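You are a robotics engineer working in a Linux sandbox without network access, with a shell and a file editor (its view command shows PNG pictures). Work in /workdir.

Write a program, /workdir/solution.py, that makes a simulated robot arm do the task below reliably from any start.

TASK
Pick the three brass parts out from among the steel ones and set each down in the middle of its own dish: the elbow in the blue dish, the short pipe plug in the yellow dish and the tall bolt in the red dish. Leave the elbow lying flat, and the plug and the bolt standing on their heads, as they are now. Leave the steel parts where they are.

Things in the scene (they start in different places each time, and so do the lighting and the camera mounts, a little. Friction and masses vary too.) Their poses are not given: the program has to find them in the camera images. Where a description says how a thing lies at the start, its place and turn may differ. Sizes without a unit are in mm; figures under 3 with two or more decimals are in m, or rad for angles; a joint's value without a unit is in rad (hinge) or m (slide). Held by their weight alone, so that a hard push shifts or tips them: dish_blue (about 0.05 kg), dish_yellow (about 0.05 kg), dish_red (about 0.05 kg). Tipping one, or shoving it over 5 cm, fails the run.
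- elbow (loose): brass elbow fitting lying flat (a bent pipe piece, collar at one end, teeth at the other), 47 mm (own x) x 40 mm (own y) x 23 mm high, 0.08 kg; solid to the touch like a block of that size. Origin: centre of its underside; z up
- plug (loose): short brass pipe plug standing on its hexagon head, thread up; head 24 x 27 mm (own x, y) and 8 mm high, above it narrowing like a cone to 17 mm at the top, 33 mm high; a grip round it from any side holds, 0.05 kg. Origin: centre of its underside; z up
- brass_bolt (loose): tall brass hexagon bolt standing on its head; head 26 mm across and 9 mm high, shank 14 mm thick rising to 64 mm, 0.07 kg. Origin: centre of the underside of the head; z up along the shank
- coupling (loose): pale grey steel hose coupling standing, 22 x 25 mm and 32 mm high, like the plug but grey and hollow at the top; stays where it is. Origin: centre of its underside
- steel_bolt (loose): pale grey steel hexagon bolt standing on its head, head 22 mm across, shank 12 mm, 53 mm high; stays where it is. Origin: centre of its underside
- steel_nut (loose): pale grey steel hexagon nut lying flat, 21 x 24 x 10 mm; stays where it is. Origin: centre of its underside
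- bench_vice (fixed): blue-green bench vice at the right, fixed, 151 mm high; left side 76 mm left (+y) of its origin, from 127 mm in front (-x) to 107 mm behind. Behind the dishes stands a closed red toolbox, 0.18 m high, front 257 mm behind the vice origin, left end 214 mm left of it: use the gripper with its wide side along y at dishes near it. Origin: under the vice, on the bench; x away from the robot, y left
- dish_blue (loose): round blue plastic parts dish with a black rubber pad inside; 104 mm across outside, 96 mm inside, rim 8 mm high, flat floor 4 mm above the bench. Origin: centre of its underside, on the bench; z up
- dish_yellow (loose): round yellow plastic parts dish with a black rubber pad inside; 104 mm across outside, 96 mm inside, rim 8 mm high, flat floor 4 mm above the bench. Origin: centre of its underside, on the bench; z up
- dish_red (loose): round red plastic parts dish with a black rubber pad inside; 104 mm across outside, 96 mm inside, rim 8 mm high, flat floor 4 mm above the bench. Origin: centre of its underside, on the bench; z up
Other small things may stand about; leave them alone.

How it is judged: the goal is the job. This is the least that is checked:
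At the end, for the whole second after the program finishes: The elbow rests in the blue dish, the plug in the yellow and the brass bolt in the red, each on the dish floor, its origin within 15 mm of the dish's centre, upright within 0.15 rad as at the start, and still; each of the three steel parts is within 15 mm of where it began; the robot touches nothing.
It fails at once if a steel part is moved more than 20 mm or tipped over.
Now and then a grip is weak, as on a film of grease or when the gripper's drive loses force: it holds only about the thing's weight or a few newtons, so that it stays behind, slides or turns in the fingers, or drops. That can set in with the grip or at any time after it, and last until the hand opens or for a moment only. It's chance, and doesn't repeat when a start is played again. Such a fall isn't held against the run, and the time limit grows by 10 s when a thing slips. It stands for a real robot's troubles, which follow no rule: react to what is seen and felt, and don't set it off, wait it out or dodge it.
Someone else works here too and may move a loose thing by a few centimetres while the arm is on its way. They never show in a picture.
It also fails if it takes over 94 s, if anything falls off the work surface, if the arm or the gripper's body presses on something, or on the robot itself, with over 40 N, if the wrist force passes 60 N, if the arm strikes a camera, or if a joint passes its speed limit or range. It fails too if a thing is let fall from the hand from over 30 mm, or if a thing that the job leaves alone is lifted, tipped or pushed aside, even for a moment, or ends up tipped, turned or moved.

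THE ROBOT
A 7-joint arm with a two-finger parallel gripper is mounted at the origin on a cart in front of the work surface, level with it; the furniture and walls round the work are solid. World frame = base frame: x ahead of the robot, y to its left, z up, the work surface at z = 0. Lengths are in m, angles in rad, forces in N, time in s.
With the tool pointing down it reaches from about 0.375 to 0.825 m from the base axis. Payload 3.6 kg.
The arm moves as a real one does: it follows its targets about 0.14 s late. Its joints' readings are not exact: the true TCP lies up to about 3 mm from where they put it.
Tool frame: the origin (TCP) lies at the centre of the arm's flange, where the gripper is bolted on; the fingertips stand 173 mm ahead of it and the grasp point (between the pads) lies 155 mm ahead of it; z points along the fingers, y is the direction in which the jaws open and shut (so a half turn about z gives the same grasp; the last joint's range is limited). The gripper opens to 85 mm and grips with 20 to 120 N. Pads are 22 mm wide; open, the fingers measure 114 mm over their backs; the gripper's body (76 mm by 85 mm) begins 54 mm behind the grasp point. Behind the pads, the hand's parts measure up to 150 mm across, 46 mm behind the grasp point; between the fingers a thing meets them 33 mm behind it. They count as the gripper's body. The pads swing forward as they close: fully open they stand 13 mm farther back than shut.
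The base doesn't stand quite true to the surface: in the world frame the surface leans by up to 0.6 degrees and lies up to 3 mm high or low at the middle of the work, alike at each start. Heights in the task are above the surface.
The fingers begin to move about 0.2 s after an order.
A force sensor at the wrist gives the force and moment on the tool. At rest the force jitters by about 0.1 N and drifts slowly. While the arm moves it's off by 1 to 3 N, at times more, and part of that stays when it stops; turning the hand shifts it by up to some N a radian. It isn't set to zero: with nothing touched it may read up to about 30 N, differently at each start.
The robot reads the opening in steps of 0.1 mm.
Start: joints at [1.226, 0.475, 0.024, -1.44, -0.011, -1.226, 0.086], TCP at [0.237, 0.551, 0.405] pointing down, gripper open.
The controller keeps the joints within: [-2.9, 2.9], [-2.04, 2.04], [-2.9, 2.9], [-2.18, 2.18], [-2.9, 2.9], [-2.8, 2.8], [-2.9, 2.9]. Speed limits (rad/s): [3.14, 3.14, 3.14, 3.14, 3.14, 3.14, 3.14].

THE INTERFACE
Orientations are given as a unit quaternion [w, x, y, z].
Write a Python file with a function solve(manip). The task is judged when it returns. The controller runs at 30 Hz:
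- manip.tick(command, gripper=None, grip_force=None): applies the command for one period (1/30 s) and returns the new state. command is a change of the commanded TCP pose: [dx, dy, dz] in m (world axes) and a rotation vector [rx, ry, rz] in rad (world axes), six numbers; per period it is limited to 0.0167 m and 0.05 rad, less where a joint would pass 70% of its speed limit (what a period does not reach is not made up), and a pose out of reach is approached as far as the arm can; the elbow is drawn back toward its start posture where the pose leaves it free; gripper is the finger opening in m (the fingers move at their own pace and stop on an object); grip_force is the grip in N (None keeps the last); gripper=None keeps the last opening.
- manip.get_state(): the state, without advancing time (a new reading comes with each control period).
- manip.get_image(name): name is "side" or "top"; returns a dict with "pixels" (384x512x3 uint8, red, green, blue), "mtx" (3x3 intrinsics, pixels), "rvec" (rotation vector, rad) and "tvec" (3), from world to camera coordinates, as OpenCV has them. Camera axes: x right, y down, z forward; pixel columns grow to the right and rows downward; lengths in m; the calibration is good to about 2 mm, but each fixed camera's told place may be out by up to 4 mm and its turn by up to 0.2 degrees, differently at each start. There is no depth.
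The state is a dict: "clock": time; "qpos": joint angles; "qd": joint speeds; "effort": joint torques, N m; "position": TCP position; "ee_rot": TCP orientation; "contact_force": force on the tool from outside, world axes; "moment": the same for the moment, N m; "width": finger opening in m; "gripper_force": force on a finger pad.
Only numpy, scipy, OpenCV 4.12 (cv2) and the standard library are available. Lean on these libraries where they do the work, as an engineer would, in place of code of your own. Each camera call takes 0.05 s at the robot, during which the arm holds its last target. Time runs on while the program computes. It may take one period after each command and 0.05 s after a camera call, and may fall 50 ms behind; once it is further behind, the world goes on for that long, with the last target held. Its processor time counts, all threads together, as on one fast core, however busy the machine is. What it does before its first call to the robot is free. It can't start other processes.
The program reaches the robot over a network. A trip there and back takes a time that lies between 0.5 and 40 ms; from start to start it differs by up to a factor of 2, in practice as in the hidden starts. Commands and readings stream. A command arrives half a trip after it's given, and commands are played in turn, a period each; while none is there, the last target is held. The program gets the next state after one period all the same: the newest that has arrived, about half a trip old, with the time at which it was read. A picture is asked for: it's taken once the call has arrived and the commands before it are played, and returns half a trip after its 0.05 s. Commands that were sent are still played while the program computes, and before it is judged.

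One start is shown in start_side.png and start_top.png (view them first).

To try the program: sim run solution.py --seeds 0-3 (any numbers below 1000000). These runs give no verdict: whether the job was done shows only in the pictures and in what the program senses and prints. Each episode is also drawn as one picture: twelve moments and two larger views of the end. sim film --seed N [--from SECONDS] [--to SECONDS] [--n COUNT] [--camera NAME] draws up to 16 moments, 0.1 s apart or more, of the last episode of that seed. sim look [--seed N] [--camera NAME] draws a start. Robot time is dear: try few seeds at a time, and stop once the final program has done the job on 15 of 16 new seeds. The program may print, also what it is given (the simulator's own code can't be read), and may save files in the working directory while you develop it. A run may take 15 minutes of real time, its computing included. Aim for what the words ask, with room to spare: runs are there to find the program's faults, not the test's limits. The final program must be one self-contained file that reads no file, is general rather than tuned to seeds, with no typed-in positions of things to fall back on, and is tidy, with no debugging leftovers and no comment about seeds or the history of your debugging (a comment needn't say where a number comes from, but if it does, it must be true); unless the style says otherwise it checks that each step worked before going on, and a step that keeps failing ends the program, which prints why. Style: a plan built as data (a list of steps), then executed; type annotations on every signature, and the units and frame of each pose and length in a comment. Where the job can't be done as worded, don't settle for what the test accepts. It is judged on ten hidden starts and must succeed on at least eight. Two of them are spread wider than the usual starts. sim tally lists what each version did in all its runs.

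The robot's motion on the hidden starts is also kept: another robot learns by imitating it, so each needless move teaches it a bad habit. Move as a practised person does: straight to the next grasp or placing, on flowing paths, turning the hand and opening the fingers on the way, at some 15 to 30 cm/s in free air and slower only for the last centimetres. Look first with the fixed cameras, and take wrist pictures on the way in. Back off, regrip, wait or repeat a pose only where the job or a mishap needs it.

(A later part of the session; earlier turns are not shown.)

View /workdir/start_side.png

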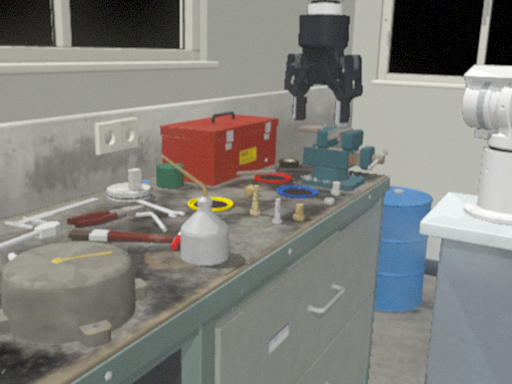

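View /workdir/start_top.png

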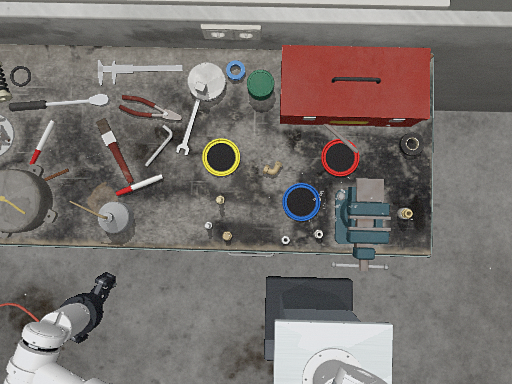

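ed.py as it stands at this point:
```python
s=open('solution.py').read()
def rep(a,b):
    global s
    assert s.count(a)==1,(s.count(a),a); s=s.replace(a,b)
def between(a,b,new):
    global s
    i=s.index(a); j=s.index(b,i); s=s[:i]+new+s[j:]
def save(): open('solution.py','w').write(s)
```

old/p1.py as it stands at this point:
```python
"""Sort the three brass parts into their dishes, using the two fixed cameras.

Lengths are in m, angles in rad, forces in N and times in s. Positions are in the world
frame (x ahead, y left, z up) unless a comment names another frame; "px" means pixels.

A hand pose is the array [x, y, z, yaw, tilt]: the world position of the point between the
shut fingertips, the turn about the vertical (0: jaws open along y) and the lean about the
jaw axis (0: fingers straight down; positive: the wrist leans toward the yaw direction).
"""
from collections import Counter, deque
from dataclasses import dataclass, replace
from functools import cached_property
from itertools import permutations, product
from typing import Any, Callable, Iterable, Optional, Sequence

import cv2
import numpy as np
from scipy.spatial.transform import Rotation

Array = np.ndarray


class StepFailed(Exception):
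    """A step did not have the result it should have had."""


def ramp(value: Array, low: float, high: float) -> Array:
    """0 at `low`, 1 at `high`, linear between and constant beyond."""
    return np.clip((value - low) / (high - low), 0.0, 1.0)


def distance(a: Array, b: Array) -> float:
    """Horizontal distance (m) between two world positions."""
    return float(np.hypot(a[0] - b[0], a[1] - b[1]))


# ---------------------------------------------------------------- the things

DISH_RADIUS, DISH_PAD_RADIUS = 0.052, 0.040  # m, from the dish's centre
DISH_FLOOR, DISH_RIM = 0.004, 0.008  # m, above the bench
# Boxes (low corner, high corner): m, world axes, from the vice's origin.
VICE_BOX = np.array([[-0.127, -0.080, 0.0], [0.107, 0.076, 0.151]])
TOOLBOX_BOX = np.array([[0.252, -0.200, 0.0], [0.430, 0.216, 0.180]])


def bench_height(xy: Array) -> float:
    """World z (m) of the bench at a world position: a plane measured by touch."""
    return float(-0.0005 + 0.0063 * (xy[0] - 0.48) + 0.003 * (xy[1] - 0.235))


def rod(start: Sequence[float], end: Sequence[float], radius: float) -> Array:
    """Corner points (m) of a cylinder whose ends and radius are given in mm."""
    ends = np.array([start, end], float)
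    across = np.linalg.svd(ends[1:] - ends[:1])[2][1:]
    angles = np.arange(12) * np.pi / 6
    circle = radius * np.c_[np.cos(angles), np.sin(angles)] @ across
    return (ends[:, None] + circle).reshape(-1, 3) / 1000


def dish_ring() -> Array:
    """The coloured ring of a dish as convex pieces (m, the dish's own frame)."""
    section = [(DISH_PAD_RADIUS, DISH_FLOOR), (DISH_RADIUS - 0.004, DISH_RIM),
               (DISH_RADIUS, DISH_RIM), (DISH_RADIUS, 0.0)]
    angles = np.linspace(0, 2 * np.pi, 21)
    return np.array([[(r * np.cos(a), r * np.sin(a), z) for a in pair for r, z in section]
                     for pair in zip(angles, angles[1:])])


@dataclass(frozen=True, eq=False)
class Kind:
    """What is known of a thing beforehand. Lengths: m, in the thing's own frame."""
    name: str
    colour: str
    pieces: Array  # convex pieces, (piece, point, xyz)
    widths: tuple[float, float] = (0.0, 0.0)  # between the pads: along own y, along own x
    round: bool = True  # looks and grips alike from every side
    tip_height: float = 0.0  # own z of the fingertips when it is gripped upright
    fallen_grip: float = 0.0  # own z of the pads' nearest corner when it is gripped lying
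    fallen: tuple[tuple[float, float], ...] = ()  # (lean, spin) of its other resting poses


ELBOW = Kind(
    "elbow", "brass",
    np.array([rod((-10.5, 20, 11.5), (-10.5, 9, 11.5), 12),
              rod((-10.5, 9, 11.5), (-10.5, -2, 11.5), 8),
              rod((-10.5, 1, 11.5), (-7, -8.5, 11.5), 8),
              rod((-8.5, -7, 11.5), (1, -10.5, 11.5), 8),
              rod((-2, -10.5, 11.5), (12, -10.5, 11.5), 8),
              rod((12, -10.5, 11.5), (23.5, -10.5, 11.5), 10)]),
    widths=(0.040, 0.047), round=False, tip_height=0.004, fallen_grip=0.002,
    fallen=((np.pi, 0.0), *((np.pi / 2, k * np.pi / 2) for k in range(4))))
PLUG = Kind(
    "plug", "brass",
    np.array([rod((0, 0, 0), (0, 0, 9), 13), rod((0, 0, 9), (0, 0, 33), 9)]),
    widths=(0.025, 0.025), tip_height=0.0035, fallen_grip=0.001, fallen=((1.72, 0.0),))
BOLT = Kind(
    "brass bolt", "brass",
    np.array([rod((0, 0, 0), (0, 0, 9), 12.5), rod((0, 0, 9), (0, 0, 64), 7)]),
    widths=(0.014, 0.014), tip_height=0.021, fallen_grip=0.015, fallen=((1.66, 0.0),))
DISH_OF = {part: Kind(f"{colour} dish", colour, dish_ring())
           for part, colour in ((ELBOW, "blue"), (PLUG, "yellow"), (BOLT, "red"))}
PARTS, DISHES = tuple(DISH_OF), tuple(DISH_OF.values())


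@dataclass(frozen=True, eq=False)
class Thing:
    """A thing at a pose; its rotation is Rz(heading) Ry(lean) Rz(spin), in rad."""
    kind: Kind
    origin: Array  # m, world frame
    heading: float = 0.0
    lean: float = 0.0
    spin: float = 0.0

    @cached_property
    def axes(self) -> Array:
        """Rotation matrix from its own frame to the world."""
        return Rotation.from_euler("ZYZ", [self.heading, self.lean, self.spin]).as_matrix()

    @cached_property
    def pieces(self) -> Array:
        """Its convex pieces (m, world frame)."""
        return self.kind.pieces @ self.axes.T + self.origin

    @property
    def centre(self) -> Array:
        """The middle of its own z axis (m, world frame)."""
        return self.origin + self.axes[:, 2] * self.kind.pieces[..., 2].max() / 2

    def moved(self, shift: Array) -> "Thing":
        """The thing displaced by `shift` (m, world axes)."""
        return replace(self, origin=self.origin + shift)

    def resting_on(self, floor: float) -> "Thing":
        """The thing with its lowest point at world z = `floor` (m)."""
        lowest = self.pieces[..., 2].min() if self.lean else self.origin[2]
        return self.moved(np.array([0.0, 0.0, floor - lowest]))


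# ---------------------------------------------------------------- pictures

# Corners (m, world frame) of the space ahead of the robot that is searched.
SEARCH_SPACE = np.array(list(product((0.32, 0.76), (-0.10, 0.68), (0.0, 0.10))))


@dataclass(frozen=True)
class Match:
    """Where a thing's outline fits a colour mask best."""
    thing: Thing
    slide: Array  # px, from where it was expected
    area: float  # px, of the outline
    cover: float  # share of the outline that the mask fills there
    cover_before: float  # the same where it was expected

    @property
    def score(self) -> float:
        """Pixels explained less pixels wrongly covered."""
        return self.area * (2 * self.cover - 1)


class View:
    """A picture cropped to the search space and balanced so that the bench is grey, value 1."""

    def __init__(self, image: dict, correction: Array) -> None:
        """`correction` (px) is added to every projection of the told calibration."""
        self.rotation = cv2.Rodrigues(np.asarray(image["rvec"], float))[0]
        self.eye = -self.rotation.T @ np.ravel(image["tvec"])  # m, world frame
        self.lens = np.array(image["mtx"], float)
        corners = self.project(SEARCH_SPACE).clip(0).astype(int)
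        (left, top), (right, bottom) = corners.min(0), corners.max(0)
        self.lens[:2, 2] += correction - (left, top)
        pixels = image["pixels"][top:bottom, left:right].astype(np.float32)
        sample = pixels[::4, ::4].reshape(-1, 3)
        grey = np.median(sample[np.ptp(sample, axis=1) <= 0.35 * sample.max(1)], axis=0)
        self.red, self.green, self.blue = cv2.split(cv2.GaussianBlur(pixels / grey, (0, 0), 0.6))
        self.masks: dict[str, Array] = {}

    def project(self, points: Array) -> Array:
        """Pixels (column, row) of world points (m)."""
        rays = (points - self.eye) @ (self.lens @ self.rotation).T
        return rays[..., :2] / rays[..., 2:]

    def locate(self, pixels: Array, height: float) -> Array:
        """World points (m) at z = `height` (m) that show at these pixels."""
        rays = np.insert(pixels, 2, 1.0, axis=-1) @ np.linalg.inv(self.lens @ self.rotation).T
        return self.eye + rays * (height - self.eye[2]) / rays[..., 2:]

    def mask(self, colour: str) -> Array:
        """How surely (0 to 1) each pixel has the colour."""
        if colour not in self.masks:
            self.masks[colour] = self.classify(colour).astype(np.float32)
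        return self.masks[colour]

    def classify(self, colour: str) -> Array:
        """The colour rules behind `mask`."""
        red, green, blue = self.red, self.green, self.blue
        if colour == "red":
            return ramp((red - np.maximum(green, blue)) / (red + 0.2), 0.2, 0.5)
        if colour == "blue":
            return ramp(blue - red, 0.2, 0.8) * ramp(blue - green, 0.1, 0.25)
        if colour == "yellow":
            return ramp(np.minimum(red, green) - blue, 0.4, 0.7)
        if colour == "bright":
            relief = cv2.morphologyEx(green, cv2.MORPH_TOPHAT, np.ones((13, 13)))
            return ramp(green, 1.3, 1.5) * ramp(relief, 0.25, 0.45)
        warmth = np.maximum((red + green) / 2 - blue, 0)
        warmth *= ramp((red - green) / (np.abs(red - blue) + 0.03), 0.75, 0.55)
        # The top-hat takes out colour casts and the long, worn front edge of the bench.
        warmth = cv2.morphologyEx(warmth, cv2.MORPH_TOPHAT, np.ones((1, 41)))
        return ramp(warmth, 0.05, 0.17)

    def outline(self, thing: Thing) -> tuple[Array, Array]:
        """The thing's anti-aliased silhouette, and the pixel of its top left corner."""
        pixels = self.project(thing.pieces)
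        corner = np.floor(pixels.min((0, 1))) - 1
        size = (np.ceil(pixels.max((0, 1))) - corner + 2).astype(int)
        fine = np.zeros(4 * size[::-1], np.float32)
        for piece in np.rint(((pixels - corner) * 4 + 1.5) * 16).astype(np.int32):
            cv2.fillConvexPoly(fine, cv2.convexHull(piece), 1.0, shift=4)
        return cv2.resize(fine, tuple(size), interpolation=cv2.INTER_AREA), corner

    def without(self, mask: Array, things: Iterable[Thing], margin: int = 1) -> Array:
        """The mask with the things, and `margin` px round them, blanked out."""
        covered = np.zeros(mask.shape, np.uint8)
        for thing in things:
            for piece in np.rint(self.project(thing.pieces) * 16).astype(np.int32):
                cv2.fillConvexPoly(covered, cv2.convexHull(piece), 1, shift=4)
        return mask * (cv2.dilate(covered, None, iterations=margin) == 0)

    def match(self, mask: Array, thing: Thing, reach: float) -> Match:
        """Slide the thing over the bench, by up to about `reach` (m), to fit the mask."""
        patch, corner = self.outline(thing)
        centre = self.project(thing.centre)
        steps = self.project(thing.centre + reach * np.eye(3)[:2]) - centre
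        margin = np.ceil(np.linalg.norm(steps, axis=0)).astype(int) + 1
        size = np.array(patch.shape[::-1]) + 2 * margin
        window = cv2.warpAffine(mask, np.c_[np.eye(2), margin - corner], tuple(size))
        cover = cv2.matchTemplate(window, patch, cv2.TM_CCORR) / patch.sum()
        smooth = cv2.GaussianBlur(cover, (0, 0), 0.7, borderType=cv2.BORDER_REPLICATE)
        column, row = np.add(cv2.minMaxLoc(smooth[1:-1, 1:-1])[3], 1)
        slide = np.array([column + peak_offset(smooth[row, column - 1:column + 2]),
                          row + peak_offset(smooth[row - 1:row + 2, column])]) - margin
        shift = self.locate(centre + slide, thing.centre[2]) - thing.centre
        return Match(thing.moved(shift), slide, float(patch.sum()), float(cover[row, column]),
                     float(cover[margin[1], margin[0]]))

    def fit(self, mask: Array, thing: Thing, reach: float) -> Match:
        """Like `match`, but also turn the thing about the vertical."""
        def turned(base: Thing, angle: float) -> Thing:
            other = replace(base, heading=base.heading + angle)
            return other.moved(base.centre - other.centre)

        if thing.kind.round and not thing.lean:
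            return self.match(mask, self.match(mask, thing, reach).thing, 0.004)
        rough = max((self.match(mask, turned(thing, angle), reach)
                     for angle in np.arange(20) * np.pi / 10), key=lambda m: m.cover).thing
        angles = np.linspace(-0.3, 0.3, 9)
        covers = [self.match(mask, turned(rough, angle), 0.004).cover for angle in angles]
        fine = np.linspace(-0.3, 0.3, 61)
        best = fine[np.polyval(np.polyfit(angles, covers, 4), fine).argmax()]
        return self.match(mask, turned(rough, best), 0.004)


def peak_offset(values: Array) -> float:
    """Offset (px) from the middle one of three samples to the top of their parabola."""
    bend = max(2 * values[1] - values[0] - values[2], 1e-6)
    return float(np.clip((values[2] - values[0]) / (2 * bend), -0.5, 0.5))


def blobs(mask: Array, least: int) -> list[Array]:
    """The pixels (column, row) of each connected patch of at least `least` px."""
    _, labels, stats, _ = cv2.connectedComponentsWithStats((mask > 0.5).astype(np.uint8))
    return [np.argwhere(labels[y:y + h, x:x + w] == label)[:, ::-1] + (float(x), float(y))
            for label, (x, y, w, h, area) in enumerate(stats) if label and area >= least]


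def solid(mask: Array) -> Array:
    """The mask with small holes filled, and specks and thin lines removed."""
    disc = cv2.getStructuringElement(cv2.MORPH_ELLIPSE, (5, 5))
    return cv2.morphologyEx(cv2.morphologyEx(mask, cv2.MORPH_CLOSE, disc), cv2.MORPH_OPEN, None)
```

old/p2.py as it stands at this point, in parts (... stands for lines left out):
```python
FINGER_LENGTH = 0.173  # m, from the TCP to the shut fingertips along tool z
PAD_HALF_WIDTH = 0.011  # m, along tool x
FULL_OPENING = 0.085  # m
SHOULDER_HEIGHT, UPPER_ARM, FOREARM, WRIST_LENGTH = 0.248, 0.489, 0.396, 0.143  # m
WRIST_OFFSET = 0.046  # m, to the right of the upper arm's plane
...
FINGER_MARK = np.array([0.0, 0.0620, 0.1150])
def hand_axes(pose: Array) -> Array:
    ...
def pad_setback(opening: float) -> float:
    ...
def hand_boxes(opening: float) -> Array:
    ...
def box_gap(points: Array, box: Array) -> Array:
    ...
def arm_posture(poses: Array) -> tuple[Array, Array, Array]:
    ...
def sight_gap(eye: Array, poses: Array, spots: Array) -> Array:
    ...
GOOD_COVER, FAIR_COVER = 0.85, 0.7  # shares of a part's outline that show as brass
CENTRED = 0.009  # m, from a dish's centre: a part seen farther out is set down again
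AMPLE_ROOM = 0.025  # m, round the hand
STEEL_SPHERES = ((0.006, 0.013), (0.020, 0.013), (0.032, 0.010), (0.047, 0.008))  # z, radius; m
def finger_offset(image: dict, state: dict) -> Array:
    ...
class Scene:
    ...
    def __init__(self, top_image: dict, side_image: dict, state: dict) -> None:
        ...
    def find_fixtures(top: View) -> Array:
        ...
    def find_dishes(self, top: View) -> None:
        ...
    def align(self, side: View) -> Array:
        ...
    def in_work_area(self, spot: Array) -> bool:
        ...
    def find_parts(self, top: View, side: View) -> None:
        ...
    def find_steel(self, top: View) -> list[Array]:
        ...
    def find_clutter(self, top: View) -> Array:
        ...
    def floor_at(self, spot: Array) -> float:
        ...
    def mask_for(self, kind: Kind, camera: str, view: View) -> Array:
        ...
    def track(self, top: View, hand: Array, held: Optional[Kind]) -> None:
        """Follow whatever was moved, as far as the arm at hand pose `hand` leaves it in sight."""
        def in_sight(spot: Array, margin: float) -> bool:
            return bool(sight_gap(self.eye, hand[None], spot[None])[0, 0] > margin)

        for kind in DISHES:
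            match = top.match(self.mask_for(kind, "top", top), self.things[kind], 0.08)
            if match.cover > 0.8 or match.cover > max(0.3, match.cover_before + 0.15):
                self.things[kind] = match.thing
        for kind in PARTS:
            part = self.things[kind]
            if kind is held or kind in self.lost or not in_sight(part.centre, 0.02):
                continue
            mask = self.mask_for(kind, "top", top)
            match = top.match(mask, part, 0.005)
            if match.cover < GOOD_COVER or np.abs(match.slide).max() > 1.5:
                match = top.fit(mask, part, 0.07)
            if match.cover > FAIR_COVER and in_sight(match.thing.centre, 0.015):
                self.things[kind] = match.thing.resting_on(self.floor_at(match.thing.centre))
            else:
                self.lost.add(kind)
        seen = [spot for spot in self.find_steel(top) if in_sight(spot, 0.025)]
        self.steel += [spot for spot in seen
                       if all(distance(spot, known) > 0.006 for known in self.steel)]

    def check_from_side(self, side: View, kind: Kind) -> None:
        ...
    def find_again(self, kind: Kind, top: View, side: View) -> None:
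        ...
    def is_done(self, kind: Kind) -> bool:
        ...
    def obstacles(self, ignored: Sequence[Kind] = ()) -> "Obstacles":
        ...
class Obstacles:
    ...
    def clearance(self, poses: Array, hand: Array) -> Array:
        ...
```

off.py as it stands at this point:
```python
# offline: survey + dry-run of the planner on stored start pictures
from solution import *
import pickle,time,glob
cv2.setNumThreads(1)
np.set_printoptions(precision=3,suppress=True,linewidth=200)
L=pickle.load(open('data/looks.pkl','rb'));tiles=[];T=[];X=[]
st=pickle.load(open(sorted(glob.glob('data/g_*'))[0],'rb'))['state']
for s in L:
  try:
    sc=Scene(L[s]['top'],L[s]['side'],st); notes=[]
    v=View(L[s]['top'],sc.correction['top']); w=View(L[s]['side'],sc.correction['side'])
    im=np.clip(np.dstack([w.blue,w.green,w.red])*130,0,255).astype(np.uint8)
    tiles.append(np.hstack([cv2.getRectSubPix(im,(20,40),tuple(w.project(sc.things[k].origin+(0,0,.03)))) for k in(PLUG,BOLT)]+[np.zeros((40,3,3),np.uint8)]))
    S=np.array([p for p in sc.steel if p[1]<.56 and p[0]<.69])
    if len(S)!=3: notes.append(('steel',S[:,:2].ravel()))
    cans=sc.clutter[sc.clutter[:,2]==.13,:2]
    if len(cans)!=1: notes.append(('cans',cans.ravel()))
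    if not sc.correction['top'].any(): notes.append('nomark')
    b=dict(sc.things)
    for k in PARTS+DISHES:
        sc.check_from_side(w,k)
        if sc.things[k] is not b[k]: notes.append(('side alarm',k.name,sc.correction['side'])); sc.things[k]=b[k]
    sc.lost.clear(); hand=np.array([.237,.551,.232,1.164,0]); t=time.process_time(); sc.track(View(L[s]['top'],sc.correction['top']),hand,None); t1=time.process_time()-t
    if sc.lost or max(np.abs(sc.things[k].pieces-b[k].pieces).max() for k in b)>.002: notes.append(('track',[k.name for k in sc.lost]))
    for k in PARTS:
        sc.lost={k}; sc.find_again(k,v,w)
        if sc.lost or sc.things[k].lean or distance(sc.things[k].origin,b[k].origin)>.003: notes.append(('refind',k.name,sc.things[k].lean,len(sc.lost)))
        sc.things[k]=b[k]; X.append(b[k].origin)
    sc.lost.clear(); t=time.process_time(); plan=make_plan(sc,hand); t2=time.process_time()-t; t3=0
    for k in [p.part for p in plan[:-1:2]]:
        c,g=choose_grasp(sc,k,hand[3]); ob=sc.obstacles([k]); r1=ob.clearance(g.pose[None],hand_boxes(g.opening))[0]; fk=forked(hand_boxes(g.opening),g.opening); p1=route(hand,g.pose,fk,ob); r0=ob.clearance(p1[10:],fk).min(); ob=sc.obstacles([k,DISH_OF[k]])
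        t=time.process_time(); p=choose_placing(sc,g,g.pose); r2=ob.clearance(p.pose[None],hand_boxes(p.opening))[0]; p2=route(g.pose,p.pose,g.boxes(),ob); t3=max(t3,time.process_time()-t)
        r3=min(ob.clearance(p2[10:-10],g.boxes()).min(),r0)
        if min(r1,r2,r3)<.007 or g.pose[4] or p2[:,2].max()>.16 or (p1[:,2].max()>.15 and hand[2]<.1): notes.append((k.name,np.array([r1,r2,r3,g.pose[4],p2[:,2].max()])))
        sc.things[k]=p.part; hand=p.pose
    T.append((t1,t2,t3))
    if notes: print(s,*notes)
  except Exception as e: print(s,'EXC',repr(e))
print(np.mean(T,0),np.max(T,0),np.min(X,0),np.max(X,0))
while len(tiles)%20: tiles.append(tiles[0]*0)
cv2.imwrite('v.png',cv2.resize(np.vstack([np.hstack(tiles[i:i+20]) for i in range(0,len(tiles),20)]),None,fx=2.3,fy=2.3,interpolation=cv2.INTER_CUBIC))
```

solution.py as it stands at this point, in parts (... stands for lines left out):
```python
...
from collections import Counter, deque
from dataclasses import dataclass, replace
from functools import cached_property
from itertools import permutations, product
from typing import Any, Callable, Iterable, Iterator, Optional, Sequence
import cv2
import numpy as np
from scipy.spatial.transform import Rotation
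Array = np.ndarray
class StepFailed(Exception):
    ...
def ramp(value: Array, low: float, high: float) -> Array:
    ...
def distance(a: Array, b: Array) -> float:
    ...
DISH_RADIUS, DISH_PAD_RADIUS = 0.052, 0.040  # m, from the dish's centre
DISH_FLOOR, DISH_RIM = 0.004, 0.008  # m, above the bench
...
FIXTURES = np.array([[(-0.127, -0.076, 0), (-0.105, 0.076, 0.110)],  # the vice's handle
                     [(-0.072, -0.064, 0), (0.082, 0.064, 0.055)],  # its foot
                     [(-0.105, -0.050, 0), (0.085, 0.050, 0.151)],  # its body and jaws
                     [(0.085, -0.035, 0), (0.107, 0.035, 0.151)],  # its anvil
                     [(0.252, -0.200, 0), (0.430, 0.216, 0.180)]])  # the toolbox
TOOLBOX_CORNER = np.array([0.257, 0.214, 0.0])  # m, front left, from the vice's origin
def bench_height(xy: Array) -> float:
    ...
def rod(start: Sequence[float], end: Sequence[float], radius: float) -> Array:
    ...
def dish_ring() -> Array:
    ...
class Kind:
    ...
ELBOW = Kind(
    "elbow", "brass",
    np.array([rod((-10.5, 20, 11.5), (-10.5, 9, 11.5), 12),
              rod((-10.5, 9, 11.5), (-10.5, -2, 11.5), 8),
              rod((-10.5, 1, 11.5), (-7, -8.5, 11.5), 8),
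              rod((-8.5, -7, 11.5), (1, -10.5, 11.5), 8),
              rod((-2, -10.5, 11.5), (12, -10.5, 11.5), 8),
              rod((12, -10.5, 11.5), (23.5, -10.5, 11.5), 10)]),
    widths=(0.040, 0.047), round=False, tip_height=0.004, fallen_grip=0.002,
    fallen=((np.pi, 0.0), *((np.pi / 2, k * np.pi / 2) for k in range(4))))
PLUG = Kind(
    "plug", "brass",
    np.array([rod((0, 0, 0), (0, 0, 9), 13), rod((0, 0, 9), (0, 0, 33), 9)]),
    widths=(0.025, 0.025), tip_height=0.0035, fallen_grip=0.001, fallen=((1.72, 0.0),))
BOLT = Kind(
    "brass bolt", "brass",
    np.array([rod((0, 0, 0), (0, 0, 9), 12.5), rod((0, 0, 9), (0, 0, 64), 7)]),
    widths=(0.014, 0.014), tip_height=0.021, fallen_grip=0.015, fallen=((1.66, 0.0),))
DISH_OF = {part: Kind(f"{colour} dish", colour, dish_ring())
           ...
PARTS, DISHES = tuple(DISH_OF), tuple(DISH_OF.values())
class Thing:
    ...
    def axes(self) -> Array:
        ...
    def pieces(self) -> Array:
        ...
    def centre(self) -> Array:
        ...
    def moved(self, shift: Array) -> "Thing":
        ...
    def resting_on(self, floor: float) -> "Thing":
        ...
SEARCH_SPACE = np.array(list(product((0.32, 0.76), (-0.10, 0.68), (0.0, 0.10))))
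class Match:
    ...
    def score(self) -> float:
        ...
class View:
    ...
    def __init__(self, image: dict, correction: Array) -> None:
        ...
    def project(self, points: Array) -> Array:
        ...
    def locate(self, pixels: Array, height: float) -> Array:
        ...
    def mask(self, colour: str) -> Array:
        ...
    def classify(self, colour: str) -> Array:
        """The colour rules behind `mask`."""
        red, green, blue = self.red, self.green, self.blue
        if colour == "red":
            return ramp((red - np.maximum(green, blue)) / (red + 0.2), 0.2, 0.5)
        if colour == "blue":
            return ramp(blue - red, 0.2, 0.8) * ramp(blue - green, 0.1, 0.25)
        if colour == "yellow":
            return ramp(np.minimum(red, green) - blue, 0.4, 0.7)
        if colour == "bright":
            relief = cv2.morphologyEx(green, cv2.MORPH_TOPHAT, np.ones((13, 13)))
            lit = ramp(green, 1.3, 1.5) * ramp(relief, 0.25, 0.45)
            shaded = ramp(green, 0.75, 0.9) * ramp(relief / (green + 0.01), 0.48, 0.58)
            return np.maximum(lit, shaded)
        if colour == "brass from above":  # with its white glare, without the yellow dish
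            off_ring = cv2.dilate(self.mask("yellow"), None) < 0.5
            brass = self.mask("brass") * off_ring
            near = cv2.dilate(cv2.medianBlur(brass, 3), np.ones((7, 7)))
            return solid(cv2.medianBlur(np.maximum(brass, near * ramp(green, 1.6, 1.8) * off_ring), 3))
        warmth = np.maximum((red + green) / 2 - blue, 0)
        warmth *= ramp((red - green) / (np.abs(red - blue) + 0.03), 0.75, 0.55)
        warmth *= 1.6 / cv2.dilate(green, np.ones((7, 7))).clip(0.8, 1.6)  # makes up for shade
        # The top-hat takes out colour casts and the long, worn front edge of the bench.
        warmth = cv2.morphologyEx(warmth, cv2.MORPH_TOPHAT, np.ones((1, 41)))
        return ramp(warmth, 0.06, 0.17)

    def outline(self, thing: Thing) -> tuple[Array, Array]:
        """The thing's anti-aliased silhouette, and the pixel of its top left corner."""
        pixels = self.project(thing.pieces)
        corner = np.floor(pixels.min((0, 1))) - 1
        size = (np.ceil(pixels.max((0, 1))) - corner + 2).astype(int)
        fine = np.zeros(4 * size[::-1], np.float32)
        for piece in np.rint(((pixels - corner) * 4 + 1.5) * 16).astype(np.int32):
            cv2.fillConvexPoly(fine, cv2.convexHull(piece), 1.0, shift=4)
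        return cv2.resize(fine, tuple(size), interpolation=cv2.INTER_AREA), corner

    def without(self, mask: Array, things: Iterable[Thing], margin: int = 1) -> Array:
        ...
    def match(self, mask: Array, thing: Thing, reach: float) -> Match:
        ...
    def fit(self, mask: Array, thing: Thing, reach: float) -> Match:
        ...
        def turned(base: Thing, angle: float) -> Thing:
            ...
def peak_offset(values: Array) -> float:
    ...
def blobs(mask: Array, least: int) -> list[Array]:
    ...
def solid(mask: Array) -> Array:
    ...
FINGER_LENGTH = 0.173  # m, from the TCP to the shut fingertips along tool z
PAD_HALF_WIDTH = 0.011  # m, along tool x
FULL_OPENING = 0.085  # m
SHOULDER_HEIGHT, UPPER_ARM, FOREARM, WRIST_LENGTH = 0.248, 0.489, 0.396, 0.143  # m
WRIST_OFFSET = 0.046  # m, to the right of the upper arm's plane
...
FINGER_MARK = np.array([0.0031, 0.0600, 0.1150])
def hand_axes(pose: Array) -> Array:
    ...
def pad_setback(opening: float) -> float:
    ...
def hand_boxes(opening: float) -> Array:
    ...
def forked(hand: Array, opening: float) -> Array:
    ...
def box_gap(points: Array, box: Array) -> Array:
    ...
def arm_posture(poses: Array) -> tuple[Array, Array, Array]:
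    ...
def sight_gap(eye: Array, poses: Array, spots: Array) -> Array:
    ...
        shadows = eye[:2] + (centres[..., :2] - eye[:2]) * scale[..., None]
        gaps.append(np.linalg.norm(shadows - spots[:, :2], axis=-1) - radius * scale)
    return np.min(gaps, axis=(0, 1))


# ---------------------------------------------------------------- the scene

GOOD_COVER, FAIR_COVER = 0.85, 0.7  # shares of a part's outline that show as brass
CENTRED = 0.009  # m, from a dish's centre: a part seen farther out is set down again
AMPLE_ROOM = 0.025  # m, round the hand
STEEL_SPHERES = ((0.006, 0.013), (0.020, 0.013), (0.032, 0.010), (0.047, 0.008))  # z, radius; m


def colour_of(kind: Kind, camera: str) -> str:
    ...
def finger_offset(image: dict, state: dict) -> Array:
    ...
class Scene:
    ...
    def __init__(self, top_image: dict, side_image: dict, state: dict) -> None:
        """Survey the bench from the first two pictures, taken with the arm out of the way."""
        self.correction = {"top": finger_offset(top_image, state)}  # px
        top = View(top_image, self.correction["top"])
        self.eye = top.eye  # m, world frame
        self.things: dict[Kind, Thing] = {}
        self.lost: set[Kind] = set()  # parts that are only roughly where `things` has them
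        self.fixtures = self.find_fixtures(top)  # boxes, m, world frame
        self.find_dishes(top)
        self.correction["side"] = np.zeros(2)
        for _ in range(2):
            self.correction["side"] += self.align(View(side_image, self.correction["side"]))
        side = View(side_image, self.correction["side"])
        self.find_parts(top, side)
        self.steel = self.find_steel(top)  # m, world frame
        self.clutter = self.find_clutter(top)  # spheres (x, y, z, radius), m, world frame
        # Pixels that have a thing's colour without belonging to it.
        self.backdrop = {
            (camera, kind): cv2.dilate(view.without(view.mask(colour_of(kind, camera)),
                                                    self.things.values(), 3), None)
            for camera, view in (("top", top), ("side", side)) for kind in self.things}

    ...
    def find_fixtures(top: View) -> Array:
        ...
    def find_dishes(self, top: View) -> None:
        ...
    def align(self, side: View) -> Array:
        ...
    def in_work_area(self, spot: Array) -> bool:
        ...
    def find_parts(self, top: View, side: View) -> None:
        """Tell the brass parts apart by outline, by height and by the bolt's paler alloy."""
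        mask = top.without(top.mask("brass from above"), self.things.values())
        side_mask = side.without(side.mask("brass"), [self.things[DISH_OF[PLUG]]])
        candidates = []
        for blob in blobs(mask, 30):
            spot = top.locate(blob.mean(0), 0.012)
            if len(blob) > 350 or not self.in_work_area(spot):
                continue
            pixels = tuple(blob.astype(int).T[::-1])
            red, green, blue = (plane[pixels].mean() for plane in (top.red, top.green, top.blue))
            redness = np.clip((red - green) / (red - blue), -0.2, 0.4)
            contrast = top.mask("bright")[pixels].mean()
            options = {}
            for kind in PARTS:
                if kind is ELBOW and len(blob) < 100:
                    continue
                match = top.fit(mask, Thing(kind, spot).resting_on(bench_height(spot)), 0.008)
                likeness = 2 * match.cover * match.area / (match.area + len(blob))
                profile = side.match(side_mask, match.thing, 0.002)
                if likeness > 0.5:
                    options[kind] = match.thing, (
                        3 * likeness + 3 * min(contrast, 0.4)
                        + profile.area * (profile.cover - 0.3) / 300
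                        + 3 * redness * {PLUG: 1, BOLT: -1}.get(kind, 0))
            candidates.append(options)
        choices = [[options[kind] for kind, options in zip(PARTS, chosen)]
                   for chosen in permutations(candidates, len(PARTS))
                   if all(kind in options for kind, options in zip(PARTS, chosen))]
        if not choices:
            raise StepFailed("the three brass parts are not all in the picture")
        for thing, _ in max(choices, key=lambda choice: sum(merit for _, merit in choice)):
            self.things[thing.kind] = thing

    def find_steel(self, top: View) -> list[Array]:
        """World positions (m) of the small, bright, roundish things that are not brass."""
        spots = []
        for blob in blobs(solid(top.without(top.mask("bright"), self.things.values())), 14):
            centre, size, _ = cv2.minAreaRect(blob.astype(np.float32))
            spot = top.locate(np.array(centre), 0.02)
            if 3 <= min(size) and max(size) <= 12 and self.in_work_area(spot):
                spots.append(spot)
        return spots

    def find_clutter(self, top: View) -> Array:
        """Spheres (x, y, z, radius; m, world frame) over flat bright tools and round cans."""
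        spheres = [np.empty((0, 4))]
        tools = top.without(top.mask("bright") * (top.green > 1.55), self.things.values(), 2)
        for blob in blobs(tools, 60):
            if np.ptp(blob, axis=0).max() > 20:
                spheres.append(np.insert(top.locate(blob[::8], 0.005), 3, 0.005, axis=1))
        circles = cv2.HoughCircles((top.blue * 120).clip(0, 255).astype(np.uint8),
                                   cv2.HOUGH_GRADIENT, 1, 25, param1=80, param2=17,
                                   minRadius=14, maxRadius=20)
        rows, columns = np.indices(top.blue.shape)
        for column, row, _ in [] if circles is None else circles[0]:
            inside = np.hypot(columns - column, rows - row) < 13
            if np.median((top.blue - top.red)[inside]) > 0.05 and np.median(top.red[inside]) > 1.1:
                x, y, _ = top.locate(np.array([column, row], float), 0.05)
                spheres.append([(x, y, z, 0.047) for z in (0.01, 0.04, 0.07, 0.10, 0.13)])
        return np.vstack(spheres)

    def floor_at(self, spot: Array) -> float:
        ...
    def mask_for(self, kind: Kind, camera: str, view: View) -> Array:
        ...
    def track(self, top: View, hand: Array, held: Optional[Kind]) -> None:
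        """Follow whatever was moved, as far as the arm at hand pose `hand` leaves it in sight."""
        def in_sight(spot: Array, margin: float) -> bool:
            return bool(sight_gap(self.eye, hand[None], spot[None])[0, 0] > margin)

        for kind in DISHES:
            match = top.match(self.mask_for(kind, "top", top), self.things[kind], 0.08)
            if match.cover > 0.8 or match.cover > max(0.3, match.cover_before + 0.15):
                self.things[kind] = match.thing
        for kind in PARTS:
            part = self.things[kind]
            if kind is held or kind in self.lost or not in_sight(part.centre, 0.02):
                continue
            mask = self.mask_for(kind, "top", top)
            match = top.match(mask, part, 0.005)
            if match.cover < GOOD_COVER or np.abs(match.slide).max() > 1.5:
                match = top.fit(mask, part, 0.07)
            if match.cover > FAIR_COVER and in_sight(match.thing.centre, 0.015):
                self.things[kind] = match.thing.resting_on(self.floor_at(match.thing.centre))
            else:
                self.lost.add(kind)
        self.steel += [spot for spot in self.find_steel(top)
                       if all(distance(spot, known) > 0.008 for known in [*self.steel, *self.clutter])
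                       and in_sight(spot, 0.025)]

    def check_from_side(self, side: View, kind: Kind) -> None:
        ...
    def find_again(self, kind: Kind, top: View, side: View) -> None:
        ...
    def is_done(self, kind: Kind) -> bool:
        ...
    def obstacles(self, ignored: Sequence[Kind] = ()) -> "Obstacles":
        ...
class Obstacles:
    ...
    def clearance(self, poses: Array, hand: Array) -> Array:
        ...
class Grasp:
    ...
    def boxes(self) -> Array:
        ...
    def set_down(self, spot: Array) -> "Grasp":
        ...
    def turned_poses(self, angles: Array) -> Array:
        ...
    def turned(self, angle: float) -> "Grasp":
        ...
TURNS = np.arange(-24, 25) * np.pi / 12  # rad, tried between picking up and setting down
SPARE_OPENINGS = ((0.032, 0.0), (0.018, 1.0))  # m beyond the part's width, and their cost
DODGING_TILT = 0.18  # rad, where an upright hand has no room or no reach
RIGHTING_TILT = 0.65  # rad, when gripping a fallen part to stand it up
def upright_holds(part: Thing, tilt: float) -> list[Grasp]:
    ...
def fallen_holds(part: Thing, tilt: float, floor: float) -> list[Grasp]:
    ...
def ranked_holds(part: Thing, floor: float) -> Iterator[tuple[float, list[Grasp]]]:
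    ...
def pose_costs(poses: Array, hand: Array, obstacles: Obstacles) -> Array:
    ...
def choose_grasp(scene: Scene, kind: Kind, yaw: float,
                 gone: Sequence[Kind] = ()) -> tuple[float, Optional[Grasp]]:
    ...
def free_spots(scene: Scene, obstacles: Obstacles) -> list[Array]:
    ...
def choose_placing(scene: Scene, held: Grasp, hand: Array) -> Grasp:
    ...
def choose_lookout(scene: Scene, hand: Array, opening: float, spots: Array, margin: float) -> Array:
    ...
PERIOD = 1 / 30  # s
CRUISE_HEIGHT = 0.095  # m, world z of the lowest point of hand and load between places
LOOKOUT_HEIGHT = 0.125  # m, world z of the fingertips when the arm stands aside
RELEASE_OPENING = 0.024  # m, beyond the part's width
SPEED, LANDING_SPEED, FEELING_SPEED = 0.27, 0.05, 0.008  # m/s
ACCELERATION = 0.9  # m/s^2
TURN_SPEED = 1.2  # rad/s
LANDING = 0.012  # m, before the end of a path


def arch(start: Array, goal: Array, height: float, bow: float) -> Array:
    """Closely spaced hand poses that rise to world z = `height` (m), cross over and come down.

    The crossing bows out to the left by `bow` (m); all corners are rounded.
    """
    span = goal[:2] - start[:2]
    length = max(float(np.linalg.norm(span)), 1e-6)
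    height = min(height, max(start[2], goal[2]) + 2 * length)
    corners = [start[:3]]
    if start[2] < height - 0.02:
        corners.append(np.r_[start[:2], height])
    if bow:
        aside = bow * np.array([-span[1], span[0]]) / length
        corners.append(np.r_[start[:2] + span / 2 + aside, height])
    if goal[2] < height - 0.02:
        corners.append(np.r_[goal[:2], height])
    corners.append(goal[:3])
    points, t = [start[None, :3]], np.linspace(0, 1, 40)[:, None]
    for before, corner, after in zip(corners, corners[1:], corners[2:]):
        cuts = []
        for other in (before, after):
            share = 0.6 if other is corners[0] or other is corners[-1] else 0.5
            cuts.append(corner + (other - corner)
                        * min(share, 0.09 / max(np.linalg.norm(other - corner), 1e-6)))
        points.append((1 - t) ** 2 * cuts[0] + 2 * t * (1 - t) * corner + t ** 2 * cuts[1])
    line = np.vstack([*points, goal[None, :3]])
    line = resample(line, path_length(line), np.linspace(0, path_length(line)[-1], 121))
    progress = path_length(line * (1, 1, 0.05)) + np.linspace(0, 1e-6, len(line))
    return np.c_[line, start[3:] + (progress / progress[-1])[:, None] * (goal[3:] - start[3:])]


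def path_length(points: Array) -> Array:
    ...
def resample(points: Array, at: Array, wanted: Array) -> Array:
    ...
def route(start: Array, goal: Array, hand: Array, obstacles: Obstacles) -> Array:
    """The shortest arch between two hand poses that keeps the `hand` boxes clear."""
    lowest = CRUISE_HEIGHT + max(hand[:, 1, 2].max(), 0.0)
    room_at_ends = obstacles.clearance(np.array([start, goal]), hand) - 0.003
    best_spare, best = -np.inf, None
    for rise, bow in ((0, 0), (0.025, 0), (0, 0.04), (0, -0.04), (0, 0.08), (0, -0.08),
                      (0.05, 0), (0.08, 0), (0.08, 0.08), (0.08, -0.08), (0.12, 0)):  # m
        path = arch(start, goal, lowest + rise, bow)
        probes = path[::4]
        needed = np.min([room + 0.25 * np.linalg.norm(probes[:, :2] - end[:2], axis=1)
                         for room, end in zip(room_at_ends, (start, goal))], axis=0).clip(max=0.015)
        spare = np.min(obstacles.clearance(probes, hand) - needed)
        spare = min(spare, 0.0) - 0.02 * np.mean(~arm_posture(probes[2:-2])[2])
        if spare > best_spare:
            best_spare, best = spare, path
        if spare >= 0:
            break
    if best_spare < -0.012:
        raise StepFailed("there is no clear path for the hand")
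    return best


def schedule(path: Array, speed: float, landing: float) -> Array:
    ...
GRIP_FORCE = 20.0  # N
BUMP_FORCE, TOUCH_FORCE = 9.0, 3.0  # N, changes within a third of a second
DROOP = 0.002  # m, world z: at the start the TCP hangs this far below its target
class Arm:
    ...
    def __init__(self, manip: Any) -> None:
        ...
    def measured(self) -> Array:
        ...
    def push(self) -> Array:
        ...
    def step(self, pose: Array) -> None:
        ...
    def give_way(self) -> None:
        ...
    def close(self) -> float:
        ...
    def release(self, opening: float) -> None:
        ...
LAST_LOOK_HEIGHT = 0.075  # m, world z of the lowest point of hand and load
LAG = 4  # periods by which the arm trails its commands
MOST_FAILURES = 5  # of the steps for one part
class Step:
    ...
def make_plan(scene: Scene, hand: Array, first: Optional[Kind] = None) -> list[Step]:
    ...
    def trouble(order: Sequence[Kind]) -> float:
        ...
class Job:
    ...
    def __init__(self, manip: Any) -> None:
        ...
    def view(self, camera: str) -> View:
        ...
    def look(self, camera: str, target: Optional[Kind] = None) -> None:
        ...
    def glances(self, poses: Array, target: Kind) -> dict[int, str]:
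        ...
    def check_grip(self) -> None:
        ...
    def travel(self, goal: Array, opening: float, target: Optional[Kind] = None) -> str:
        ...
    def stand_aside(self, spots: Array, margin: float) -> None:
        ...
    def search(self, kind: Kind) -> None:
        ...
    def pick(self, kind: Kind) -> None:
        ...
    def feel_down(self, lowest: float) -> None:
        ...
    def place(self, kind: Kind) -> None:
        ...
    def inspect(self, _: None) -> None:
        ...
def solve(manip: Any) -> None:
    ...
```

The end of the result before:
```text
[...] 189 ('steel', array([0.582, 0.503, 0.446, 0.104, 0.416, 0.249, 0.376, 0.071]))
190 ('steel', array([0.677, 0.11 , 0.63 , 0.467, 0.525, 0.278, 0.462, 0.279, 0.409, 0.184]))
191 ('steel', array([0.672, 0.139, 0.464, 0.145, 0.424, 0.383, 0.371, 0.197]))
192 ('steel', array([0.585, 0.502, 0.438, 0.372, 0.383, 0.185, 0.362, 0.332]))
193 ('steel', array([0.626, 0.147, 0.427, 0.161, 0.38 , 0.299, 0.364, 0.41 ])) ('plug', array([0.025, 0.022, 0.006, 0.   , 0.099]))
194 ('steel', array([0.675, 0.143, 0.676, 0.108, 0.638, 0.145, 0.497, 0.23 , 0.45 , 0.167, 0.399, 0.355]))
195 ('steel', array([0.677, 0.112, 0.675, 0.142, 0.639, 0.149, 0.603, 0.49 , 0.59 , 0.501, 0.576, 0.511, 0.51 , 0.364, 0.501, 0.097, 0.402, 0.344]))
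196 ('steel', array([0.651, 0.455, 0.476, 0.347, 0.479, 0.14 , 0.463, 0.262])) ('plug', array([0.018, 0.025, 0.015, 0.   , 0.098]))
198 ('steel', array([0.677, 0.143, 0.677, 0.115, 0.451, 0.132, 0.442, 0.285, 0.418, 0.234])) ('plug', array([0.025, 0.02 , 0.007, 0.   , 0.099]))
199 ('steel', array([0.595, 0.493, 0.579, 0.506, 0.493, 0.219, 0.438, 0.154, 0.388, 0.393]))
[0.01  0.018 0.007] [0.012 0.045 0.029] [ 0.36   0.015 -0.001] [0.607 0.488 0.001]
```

```bash
cd /workdir; python3 - <<'E'
from ed import *
between("            lit = ramp",'''        if colour == "brass from''','''            return ramp(green, 1.3, 1.5) * ramp(relief, 0.25, 0.45)
''')
rep('''    def outline(self''','''    def prominence(self, pixels: Array) -> Array:
        """How many times brighter than its surroundings a nut-sized disc at each pixel is."""
        angles = np.arange(20) * np.pi / 10
        circle = np.c_[np.cos(angles), np.sin(angles)]
        inner, outer = (cv2.remap(self.green, (pixels[:, None] + radius * circle).astype(np.float32),
                                  None, cv2.INTER_LINEAR, borderMode=cv2.BORDER_REPLICATE)
                        for radius in (2.8, 6.0))  # px
        return np.percentile(inner, 30, axis=1) / (np.percentile(outer, 85, axis=1) + 0.02)

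    def outline(self''')
between("    def find_steel","    def find_clutter",'''    def find_steel(self, top: View, expected: int = 0) -> list[Array]:
        """World positions (m) of the small pale discs that stand out, `expected` of them or more."""
        relief = cv2.GaussianBlur(top.green, (0, 0), 2.8) - cv2.GaussianBlur(top.green, (0, 0), 5)
        peaks = (relief >= cv2.dilate(relief, np.ones((7, 7)))) & (relief > 0.04)
        pixels = np.argwhere(top.without(peaks, self.things.values(), 2))[:, ::-1].astype(float)
        scores = np.max([top.prominence(pixels + nudge)
                         for nudge in product((-1, 0, 1), repeat=2)], axis=0)
        spots: list[Array] = []
        for index in np.argsort(-scores):
            if scores[index] < (1.0 if len(spots) < expected else 1.25):
                break
            spot = top.locate(pixels[index], 0.02)
            if self.in_work_area(spot) and all(distance(spot, sphere) > sphere[3] + 0.008
                                               for sphere in self.clutter):
                spots.append(spot)
        return spots

''')
rep('''        self.steel = self.find_steel(top)  # m, world frame
''','')
rep('''radius), m, world frame
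''','''radius), m, world frame
        self.steel = self.find_steel(top, expected=3)  # m, world frame
''')
rep("for known in [*self.steel, *self.clutter])","for known in self.steel)")
rep('''contrast = top.mask("bright")[pixels].mean()''','''prominence = min(top.prominence(blob.mean(0)[None])[0], 1.25)''')
rep("3 * min(contrast, 0.4)","4 * (prominence if kind.round else min(green, 1.25))")
rep("def arch(start: Array, goal: Array, height: float, bow: float)","def arch(start: Array, goal: Array, height: float, bow: float, straight_to: float)")
rep("    The crossing bows out to the left by `bow` (m); all corners are rounded.","    The rise is straight up to world z = `straight_to` (m), the crossing bows out to the left\n    by `bow` (m), and all corners are rounded.")
rep('''        points.append((1 - t)''','''        if before[2] < corner[2]:
            cuts[0][2] = np.clip(straight_to, cuts[0][2], corner[2])
        points.append((1 - t)''')
rep('''    lowest = CRUISE_HEIGHT + max(hand[:, 1, 2].max(), 0.0)
''','''    beneath = obstacles.spheres[np.linalg.norm(obstacles.spheres[:, :2] - start[:2], axis=1) < 0.03]
    straight_to = beneath[:, 2].max(initial=0.0)
    lowest = max(CRUISE_HEIGHT + max(hand[:, 1, 2].max(), 0.0), min(straight_to, 0.07) + 0.045)
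''')
rep("arch(start, goal, lowest + rise, bow)","arch(start, goal, lowest + rise, bow, straight_to)")
rep("0.85, 0.7  #","0.85, 0.6  #")
save()
E
cat > t4.py <<'E'
from solution import *
import pickle,glob
L=pickle.load(open('data/looks.pkl','rb'));T=[]
st=pickle.load(open(sorted(glob.glob('data/g_*'))[0],'rb'))['state']
for s in L:
    sc=Scene(L[s]['top'],L[s]['side'],st);v=View(L[s]['top'],sc.correction['top']);im=np.clip(np.dstack([v.blue,v.green,v.red])*110,0,255).astype(np.uint8)
    T.append(np.hstack([cv2.getRectSubPix(im,(14,14),tuple(v.project(p))) for p in (sc.steel+[np.zeros(3)]*2)[:3]+[sc.things[k].origin+(0,0,.009) for k in (PLUG,BOLT)]]+[np.zeros((14,2,3),np.uint8)]))
cv2.imwrite('v.png',cv2.resize(np.vstack([np.hstack(T[i:i+8]) for i in range(0,200,8)]),None,fx=3.2,fy=3.2,interpolation=cv2.INTER_CUBIC))
E
python3 t4.py; OMP_NUM_THREADS=1 python3 off.py | cut -c1-160
```

View /workdir/v.png

```text
0 ('plug', array([0.025, 0.025, 0.005, 0.   , 0.099]))
2 ('brass bolt', array([0.025, 0.025, 0.003, 0.   , 0.116]))
4 ('brass bolt', array([0.025, 0.021, 0.004, 0.   , 0.116]))
5 ('plug', array([0.018, 0.024, 0.006, 0.   , 0.099]))
6 ('brass bolt', array([0.021, 0.025, 0.001, 0.   , 0.116]))
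8 ('brass bolt', array([0.025, 0.019, 0.004, 0.   , 0.116]))
14 ('plug', array([0.025, 0.025, 0.007, 0.   , 0.098]))
17 ('brass bolt', array([0.019, 0.013, 0.003, 0.   , 0.116]))
20 ('brass bolt', array([0.025, 0.025, 0.001, 0.   , 0.116]))
21 ('brass bolt', array([0.025, 0.025, 0.003, 0.   , 0.116]))
23 ('brass bolt', array([0.025, 0.024, 0.004, 0.   , 0.116]))
25 ('brass bolt', array([0.025, 0.025, 0.003, 0.   , 0.116]))
26 ('brass bolt', array([0.025, 0.016, 0.004, 0.   , 0.116]))
28 ('brass bolt', array([0.025, 0.02 , 0.003, 0.   , 0.116]))
29 ('brass bolt', array([0.025, 0.023, 0.006, 0.   , 0.116]))
30 ('brass bolt', array([0.017, 0.025, 0.004, 0.   , 0.116]))
32 ('plug', array([0.006, 0.019, 0.006, 0.   , 0.098]))
34 ('brass bolt', array([0.025, 0.014, 0.003, 0.   , 0.141]))
35 ('side alarm', 'blue dish', array([-12.209,  -0.332])) ('side alarm', 'yellow dish', array([-12.209,  -0.332])) ('side alarm', 'red dish', array([-12.209,  -
36 ('side alarm', 'elbow', array([-2.545,  2.587]))
38 ('elbow', array([0.018, 0.012, 0.012, 0.   , 0.179]))
44 ('plug', array([0.025, 0.025, 0.005, 0.   , 0.099]))
45 ('elbow', array([0.006, 0.025, 0.006, 0.   , 0.1  ])) ('brass bolt', array([0.025, 0.023, 0.003, 0.   , 0.116]))
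46 ('brass bolt', array([0.025, 0.025, 0.002, 0.   , 0.116]))
47 ('plug', array([0.016, 0.02 , 0.006, 0.   , 0.099]))
49 ('brass bolt', array([0.022, 0.025, 0.002, 0.   , 0.116]))
50 ('brass bolt', array([0.019, 0.025, 0.001, 0.   , 0.116]))
54 ('brass bolt', array([0.024, 0.025, 0.003, 0.   , 0.116]))
59 ('brass bolt', array([0.022, 0.025, 0.   , 0.   , 0.116]))
60 ('side alarm', 'plug', array([-1.506,  2.817]))
64 ('brass bolt', array([0.018, 0.025, 0.001, 0.   , 0.116]))
69 ('elbow', array([0.006, 0.021, 0.006, 0.   , 0.124]))
70 ('side alarm', 'elbow', array([-5.901,  1.179])) ('side alarm', 'plug', array([-5.901,  1.179])) ('side alarm', 'brass bolt', array([-5.901,  1.179])) ('side
73 ('brass bolt', array([0.025, 0.025, 0.004, 0.   , 0.116]))
76 ('brass bolt', array([0.02 , 0.023, 0.001, 0.   , 0.116]))
82 ('brass bolt', array([0.021, 0.025, 0.006, 0.   , 0.116]))
83 ('plug', array([0.022, 0.025, 0.007, 0.   , 0.099]))
84 ('brass bolt', array([0.021, 0.025, 0.002, 0.   , 0.116]))
85 ('brass bolt', array([0.016, 0.025, 0.002, 0.   , 0.116]))
86 ('brass bolt', array([0.022, 0.025, 0.003, 0.   , 0.116]))
89 ('brass bolt', array([0.024, 0.025, 0.006, 0.   , 0.116]))
90 ('brass bolt', array([0.025, 0.02 , 0.003, 0.   , 0.116]))
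92 ('brass bolt', array([0.02 , 0.025, 0.006, 0.   , 0.116]))
99 ('plug', array([0.025, 0.023, 0.006, 0.   , 0.099]))
101 ('brass bolt', array([0.025, 0.025, 0.006, 0.   , 0.116]))
103 ('elbow', array([0.02 , 0.02 , 0.018, 0.   , 0.1  ]))
107 ('plug', array([0.02 , 0.021, 0.007, 0.   , 0.098]))
112 ('brass bolt', array([0.025, 0.025, 0.002, 0.   , 0.116]))
118 ('side alarm', 'elbow', array([0.7  , 2.432]))
124 ('side alarm', 'elbow', array([-9.536, -0.993])) ('side alarm', 'plug', array([-9.536, -0.993])) ('side alarm', 'brass bolt', array([-9.536, -0.993])) ('sid
125 ('brass bolt', array([0.025, 0.025, 0.007, 0.   , 0.116]))
128 ('plug', array([0.025, 0.02 , 0.006, 0.   , 0.098]))
129 ('side alarm', 'elbow', array([-1.254,  2.463])) ('brass bolt', array([0.025, 0.022, 0.003, 0.   , 0.116]))
131 ('side alarm', 'elbow', array([-4.673, -0.563])) ('side alarm', 'plug', array([-4.673, -0.563])) ('side alarm', 'brass bolt', array([-4.673, -0.563])) ('sid
134 ('brass bolt', array([0.025, 0.015, 0.004, 0.   , 0.116]))
135 ('brass bolt', array([0.02 , 0.025, 0.007, 0.   , 0.116]))
137 ('brass bolt', array([0.023, 0.025, 0.003, 0.   , 0.116]))
139 ('plug', array([0.025, 0.019, 0.006, 0.   , 0.099]))
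140 ('plug', array([0.024, 0.021, 0.006, 0.   , 0.098]))
143 ('brass bolt', array([0.022, 0.025, 0.006, 0.   , 0.116]))
145 ('brass bolt', array([0.02 , 0.02 , 0.006, 0.   , 0.116]))
146 ('brass bolt', array([0.025, 0.022, 0.003, 0.   , 0.116]))
151 ('brass bolt', array([0.025, 0.025, 0.005, 0.   , 0.116]))
152 ('plug', array([0.018, 0.02 , 0.007, 0.   , 0.099]))
156 ('brass bolt', array([0.025, 0.021, 0.004, 0.   , 0.116]))
157 ('plug', array([0.015, 0.019, 0.005, 0.   , 0.098]))
160 ('brass bolt', array([0.025, 0.025, 0.004, 0.   , 0.116]))
161 ('plug', array([0.024, 0.019, 0.007, 0.   , 0.099]))
164 ('brass bolt', array([0.021, 0.025, 0.003, 0.   , 0.116]))
166 ('steel', array([0.473, 0.203, 0.371, 0.41 , 0.445, 0.271, 0.635, 0.103])) ('brass bolt', array([0.017, 0.02 , 0.001, 0.   , 0.116]))
177 ('brass bolt', array([0.021, 0.025, 0.002, 0.   , 0.116]))
184 ('steel', array([0.399, 0.262, 0.412, 0.147, 0.397, 0.42 , 0.388, 0.096])) ('plug', array([0.025, 0.024, 0.007, 0.   , 0.098]))
193 ('plug', array([0.025, 0.021, 0.006, 0.   , 0.099]))
198 ('plug', array([0.025, 0.02 , 0.007, 0.   , 0.099]))
[0.01  0.015 0.006] [0.012 0.035 0.024] [ 0.36   0.015 -0.001] [0.607 0.488 0.001]
```

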